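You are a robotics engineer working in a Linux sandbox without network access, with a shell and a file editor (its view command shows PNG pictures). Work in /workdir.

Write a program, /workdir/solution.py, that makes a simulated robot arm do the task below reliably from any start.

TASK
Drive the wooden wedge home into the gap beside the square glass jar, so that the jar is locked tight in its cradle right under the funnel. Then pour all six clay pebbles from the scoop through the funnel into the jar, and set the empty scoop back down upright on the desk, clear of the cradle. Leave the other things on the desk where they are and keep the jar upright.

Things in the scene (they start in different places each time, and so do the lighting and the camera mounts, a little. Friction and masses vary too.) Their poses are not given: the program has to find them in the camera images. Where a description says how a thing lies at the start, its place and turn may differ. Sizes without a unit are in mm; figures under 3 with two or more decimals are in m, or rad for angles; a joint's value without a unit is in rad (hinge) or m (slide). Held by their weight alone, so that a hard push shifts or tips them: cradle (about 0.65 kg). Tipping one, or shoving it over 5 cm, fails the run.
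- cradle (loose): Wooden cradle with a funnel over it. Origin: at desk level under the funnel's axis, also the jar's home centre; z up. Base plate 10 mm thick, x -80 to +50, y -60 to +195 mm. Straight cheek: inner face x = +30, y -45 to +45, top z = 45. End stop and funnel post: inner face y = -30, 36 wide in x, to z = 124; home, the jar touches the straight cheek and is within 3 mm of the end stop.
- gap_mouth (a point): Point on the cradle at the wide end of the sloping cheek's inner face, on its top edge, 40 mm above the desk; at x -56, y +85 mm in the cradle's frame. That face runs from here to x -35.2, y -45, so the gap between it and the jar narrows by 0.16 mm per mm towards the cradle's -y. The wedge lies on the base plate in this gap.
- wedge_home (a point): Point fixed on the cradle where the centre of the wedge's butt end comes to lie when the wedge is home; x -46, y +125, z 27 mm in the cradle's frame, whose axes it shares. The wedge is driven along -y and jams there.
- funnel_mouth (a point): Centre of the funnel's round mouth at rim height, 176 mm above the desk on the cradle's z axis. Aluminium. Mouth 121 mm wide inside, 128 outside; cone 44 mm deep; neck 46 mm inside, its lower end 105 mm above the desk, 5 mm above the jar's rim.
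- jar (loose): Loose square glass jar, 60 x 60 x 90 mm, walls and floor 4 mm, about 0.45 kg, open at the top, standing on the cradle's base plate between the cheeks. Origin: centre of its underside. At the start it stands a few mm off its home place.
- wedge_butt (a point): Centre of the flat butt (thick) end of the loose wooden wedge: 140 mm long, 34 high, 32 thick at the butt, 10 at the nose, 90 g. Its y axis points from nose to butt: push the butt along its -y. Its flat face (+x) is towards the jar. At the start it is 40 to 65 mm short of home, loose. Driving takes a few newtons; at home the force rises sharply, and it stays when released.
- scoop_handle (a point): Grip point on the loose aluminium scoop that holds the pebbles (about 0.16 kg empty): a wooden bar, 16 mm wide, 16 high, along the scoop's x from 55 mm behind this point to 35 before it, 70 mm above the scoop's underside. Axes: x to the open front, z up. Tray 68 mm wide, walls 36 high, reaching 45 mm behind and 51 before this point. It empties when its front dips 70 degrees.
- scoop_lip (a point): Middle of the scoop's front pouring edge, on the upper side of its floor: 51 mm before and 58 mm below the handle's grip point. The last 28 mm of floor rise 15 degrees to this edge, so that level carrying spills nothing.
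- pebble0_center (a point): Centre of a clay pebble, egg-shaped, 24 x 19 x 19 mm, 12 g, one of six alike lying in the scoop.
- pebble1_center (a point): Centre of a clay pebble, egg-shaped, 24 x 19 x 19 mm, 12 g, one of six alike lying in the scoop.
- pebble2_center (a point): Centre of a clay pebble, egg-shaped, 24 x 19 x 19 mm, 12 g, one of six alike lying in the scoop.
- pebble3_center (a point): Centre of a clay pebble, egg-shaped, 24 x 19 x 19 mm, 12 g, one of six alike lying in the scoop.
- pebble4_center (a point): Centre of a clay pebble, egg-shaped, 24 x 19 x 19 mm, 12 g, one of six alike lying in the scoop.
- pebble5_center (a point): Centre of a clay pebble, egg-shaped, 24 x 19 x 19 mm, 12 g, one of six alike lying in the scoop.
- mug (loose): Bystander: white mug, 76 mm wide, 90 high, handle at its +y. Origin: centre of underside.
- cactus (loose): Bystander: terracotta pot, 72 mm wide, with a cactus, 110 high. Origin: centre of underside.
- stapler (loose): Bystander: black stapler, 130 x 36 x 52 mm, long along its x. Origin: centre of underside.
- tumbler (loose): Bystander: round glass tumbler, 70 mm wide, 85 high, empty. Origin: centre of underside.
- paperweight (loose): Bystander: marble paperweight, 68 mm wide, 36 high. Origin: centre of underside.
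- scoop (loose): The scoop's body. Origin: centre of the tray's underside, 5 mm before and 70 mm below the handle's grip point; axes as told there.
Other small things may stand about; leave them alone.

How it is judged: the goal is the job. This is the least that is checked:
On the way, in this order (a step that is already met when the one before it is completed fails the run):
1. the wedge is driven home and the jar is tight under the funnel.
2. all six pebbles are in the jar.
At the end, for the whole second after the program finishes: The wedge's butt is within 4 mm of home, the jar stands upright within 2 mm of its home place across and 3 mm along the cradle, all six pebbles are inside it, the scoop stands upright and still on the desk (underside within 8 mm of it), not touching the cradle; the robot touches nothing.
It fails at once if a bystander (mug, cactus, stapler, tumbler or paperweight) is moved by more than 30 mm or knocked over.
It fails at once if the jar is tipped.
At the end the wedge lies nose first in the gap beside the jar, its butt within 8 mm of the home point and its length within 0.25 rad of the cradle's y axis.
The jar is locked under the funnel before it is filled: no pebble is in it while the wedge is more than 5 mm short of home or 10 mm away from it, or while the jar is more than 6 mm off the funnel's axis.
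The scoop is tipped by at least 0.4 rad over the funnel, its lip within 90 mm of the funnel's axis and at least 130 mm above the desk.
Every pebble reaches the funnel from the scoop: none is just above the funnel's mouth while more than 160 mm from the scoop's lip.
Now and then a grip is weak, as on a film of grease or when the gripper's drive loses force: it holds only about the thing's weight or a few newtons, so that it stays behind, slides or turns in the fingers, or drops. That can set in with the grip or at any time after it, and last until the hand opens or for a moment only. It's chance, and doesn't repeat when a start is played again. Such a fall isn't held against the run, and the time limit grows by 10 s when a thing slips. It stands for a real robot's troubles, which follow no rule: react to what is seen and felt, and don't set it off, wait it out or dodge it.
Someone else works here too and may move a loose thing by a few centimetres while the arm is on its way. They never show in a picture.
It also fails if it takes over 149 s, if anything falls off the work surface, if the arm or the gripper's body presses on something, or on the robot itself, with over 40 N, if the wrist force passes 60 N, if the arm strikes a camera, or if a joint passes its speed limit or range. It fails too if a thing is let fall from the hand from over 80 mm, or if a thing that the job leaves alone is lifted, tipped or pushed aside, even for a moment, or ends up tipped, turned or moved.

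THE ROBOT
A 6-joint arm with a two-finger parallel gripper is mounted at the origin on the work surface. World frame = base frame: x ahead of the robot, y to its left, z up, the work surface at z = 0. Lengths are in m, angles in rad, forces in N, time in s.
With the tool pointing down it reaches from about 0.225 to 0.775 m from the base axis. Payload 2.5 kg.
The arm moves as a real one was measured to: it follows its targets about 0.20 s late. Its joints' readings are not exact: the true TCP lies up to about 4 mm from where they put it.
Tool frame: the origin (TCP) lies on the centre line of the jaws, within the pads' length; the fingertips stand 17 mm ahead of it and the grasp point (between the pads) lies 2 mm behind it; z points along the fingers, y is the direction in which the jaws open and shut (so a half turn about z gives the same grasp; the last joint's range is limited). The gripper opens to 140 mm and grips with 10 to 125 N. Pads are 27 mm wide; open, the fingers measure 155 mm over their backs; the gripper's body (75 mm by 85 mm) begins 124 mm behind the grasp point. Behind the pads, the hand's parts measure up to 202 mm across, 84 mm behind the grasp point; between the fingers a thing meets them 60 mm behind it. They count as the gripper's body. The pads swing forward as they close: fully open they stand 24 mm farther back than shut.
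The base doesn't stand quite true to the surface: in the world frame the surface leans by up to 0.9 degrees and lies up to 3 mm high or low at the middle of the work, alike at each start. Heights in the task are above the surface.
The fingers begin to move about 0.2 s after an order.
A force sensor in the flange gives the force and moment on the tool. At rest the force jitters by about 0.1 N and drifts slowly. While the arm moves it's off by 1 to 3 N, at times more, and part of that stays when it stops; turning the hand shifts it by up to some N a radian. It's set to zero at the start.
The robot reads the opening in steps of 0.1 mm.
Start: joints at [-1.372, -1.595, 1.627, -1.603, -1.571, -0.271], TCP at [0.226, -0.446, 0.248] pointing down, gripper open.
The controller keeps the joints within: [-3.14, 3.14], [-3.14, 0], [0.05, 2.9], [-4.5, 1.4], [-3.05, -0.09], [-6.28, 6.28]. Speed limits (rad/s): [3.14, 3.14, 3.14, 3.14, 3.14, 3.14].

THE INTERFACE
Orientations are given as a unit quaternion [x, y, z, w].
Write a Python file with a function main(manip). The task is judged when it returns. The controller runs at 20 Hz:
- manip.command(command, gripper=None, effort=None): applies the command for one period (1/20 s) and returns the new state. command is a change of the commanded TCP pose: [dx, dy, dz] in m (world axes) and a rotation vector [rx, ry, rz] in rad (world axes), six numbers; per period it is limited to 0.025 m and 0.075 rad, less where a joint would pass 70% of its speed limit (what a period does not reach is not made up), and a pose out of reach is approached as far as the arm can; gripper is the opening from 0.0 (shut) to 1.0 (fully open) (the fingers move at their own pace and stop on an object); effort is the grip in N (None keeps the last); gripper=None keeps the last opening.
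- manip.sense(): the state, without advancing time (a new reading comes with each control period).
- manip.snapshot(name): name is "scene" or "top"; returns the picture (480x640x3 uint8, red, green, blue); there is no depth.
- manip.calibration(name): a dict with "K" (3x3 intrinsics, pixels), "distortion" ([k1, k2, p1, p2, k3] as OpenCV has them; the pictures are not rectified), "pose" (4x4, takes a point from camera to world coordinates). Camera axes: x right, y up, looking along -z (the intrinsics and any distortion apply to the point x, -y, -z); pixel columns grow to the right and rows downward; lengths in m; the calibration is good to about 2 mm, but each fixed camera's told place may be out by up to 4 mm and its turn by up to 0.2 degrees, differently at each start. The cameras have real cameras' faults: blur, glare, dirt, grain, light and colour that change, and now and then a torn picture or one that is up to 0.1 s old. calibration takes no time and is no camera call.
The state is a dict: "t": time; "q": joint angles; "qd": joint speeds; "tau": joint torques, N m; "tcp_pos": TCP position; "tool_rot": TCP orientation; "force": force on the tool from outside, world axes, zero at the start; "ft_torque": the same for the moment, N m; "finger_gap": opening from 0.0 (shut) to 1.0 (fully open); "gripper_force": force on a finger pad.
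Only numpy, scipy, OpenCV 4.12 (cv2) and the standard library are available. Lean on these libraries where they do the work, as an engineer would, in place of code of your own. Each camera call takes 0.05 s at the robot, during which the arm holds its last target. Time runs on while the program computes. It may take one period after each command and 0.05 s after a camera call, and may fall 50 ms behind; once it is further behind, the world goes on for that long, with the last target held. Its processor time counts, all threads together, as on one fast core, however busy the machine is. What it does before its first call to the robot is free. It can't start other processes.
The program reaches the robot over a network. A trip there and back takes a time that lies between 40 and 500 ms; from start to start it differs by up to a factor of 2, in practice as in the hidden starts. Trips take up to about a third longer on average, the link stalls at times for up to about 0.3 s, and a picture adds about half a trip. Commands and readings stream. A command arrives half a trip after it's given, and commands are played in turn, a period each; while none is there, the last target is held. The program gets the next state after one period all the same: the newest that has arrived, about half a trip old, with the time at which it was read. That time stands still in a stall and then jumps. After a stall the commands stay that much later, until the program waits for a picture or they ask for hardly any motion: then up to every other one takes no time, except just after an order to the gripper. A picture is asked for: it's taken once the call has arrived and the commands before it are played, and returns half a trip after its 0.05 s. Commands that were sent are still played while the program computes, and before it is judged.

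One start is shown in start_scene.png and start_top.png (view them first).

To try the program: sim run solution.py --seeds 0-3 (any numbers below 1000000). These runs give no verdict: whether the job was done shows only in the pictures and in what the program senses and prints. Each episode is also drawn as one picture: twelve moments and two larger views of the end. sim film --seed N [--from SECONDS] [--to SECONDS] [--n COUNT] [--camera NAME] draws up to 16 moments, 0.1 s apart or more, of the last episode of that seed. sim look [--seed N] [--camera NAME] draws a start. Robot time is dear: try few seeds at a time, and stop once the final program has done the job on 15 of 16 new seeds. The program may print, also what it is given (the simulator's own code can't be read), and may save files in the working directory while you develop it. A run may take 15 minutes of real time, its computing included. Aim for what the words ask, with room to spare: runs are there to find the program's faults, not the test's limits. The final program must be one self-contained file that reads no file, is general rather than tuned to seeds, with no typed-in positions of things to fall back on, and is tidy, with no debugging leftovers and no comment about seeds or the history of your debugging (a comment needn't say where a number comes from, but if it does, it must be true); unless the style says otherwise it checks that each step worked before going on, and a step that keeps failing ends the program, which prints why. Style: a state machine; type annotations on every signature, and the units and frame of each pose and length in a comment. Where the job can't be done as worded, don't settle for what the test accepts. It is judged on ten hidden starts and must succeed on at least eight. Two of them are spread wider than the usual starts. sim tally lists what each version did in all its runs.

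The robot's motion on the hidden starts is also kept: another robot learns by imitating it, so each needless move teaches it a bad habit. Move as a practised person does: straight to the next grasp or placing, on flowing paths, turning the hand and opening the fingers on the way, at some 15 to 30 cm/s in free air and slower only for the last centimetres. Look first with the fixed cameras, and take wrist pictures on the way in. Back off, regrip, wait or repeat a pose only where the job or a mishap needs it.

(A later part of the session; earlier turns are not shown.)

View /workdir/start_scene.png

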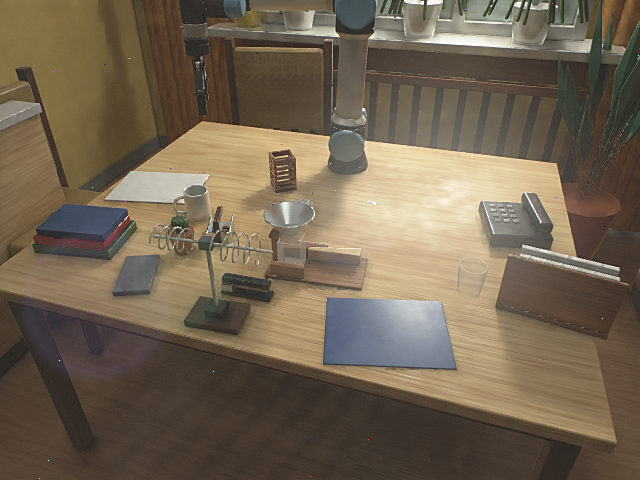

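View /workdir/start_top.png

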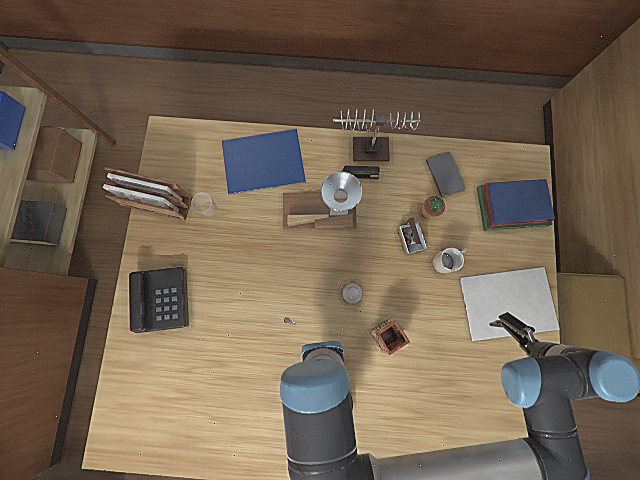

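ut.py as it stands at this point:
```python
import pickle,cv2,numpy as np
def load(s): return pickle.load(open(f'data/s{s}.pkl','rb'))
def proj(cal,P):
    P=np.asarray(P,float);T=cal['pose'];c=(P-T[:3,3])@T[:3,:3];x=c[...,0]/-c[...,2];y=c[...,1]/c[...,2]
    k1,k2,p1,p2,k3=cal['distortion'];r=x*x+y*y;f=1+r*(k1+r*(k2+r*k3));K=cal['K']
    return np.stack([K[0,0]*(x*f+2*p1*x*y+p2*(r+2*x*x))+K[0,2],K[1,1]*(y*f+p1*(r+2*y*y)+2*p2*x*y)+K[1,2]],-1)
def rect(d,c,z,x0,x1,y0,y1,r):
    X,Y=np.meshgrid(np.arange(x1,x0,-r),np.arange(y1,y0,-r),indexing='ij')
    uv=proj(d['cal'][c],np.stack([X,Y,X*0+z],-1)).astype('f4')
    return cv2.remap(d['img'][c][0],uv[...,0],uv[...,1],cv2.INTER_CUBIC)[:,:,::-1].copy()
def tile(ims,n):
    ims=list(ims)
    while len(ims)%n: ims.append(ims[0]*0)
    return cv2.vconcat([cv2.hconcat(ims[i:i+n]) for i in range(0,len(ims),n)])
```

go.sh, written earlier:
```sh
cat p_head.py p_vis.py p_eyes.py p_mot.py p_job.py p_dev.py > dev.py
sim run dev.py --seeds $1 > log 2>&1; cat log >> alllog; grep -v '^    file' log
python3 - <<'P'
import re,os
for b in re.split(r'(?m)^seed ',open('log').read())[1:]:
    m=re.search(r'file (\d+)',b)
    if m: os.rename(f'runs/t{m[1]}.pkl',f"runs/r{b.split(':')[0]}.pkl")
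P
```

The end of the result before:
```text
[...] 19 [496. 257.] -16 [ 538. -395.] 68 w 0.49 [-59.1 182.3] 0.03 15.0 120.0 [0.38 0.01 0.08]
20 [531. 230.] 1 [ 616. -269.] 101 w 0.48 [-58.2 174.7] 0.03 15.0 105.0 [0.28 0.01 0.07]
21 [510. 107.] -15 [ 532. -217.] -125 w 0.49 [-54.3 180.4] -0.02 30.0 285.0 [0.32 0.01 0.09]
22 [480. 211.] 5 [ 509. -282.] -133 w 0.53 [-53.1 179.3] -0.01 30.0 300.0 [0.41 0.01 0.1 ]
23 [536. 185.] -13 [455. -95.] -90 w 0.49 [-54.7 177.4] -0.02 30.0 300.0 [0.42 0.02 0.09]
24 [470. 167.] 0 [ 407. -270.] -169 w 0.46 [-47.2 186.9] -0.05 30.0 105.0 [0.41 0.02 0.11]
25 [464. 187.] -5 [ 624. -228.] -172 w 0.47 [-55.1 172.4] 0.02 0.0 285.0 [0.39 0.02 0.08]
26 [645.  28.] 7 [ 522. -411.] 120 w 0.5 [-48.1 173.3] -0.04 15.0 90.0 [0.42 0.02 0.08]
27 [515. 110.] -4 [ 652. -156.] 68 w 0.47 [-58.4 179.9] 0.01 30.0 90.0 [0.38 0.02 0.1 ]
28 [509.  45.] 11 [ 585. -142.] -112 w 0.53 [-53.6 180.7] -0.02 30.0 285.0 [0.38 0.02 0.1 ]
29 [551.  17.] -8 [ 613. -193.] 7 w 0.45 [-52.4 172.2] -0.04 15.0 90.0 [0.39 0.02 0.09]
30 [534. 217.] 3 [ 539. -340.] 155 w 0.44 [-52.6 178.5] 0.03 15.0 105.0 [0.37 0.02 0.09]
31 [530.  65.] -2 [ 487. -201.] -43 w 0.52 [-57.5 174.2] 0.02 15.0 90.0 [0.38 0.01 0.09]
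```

```bash
cd /workdir; time bash go.sh 3-5; ls pics
```

```text
seed 3: ran (38.89 s, 0.68 s of it while the program computed)
  peaks (forces smoothed over 0.04 s; joint_speed as a share of its limit): {'wrist_N': 15.74, 'joint_speed': 0.51}
  printed:
    1.8 cradle [ 0.515 -0.004 -0.001] 0.04 scoop [ 0.527 -0.165  0.001] 3.0 wedge 0.5366002391366398 [-58.7 170.7   0. ] 0.02072695566708801
    6.5 track cradle 0.52 0.51 [-0.2  0.3  0. ] 0.004
    6.5 wedge 0.5078497366471724 [-53.9 170.6   0. ] 0.04263475885924538
    8.4 creep [0.46333293 0.13271692 0.04103   ]
    10.7 retreat
    10.8 plan 15.000000000000018 90.0
    15.6 track cradle 0.52 0.51 [ 1.6 -8.   0. ] 0.025
    15.7 track scoop 0.44 0.44 [-3.5  0.4  0. ] -0.017
    15.7 wedge 0.5425696232739616 [-46.8 125.    0. ] 0.011571053013493511
    17.7 grip 0.014899999999999997
    22.1 track cradle 0.52 0.51 [-0.4 -0.2  0. ] -0.005
    22.1 pour
    28.6 back
    34.0 release
    37.4 track scoop 0.47 0.44 [3.4 0.9 0. ] 0.003
seed 4: ran (34.6 s, 0.65 s of it while the program computed)
  peaks (forces smoothed over 0.04 s; joint_speed as a share of its limit): {'wrist_N': 17.86, 'joint_speed': 0.48}
  printed:
    1.3 cradle [ 0.591  0.115 -0.003] -0.25 scoop [ 0.54  -0.117  0.001] 2.28 wedge 0.49463734907262463 [-54.9 179.    0. ] 0.005787914364594059
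    6.3 track cradle 0.49 0.49 [0.4 0.1 0. ] 0.004
    6.3 wedge 0.5266650517781576 [-55.6 181.    0. ] -0.01406180804300235
    8.4 creep [0.58055342 0.26016072 0.03923   ]
    10.7 retreat
    10.8 plan 29.999999999999993 90.0
    14.9 track cradle 0.48 0.49 [ 1.6 -8.2  0. ] 0.026
    14.9 track scoop 0.42 0.42 [-0.6 -0.4  0. ] -0.034
    14.9 wedge 0.5075916262233958 [-48.9 124.3   0. ] 0.054538001766289215
    16.6 grip 0.014899999999999997
    19.9 track cradle 0.49 0.49 [-0.6 -1.   0. ] 0.0
    19.9 pour
    25.9 back
    30.6 release
    33.2 track scoop 0.45 0.42 [-2.9  0.7  0. ] -0.064
seed 5: ran (41.4 s, 0.68 s of it while the program computed)
  peaks (forces smoothed over 0.04 s; joint_speed as a share of its limit): {'wrist_N': 16.07, 'joint_speed': 0.31}
  printed:
    1.8 cradle [ 0.556  0.187 -0.004] -0.14 scoop [ 0.576 -0.209  0.002] -2.39 wedge 0.4330022475298713 [-56.9 186.4   0. ] -0.01363082762660054
    7.1 track cradle 0.51 0.51 [ 0.3 -0.2  0. ] 0.007
    7.1 wedge 0.4562075734138489 [-57.4 186.8   0. ] 0.008363503031154938
    9.4 creep [0.53015696 0.33005421 0.03815   ]
    11.7 retreat
    11.8 plan 29.999999999999993 300.0
    16.8 track cradle 0.51 0.51 [ 1.7 -7.6  0. ] 0.01
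    16.9 track scoop 0.44 0.46 [0.9 0.  0. ] -0.005
    16.9 wedge 0.48050606951994057 [-48.2 122.4   0. ] 0.03098209147577774
    18.8 grip 0.014899999999999997
    24.1 track cradle 0.5 0.51 [-0. -0.  0.] 0.006
    24.1 pour
    30.5 back
    36.4 release
    39.9 track scoop 0.44 0.46 [ 0.5 -0.3  0. ] -0.02
seed 3 drawn, picture: /workdir/pics/film_35_3.png
seed 4 drawn, picture: /workdir/pics/film_35_4.png
seed 5 drawn, picture: /workdir/pics/film_35_5.png
3 run
film_35_3.png
film_35_4.png
film_35_5.png
look_1.png
look_2.png
look_3.png

real	0m57.205s
user	0m0.057s
sys	0m0.019s
```

View /workdir/pics/film_35_4.png

```bash
cd /workdir; cat > pl.py <<'E'
import pickle,sys,cv2,numpy as np
from ut import *
def plot(t,ys,lo,hi,name,L):
    W,H=1800,170;im=np.full((H,W,3),255,'u1');T=t[-1]
    X=lambda x:(np.asarray(x)/T*(W-1)).astype(int);Y=lambda y:((hi-np.asarray(y))/(hi-lo)*(H-1)).clip(-5,H+5).astype(int)
    for s in range(0,int(T),2): cv2.line(im,(X(s),0),(X(s),H),(230,)*3);cv2.putText(im,str(s),(X(s),H-3),0,.35,(0,0,0))
    for v in np.linspace(lo,hi,5): cv2.line(im,(0,Y(v)),(W,Y(v)),(210,)*3);cv2.putText(im,'%.3g'%v,(0,Y(v)+10),0,.35,(0,0,0))
    for y,c in zip(np.atleast_2d(ys.T),((0,0,255),(0,160,0),(255,0,0))): cv2.polylines(im,[np.c_[X(t),Y(y)].astype('i4')],False,c)
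    cv2.putText(im,name,(50,14),0,.5,(0,0,0));return im
o=[]
for s in sys.argv[1:]:
    L=pickle.load(open(f'runs/r{s}.pkl','rb'));S=L['st'];g=lambda k:np.array([x[k] for x in S]);t=g('t')
    o+=[plot(t,g('force'),-10,10,s+' F',L),plot(t,g('ft_torque'),-1,1,'M',L),plot(t,np.c_[g('gripper_force'),g('finger_gap')*140,g('tcp_pos')[:,2]*200],0,60,'grip,gap,z/5',L)]
cv2.imwrite('z.png',cv2.vconcat(o))
E
python3 pl.py 3 4 5
cat > ims.py <<'E'
import pickle,sys
from ut import *
o=[]
for s in sys.argv[1:]:
    L=pickle.load(open(f'runs/r{s}.pkl','rb'))
    for n,im,st,cal,k in L['img'][2:]:
        im=(im[110:320,200:500] if n=='top' else im[130:340,140:440])[:,:,::-1]
        im=cv2.resize(im,None,fx=1.6,fy=1.6,interpolation=cv2.INTER_CUBIC);cv2.putText(im,'%s %.1f'%(s,st['t']),(5,20),0,.6,(0,255,255),2);o.append(im)
cv2.imwrite('z2.png',tile(o,4))
E
python3 ims.py 4 5
```

View /workdir/z.png

View /workdir/z2.png

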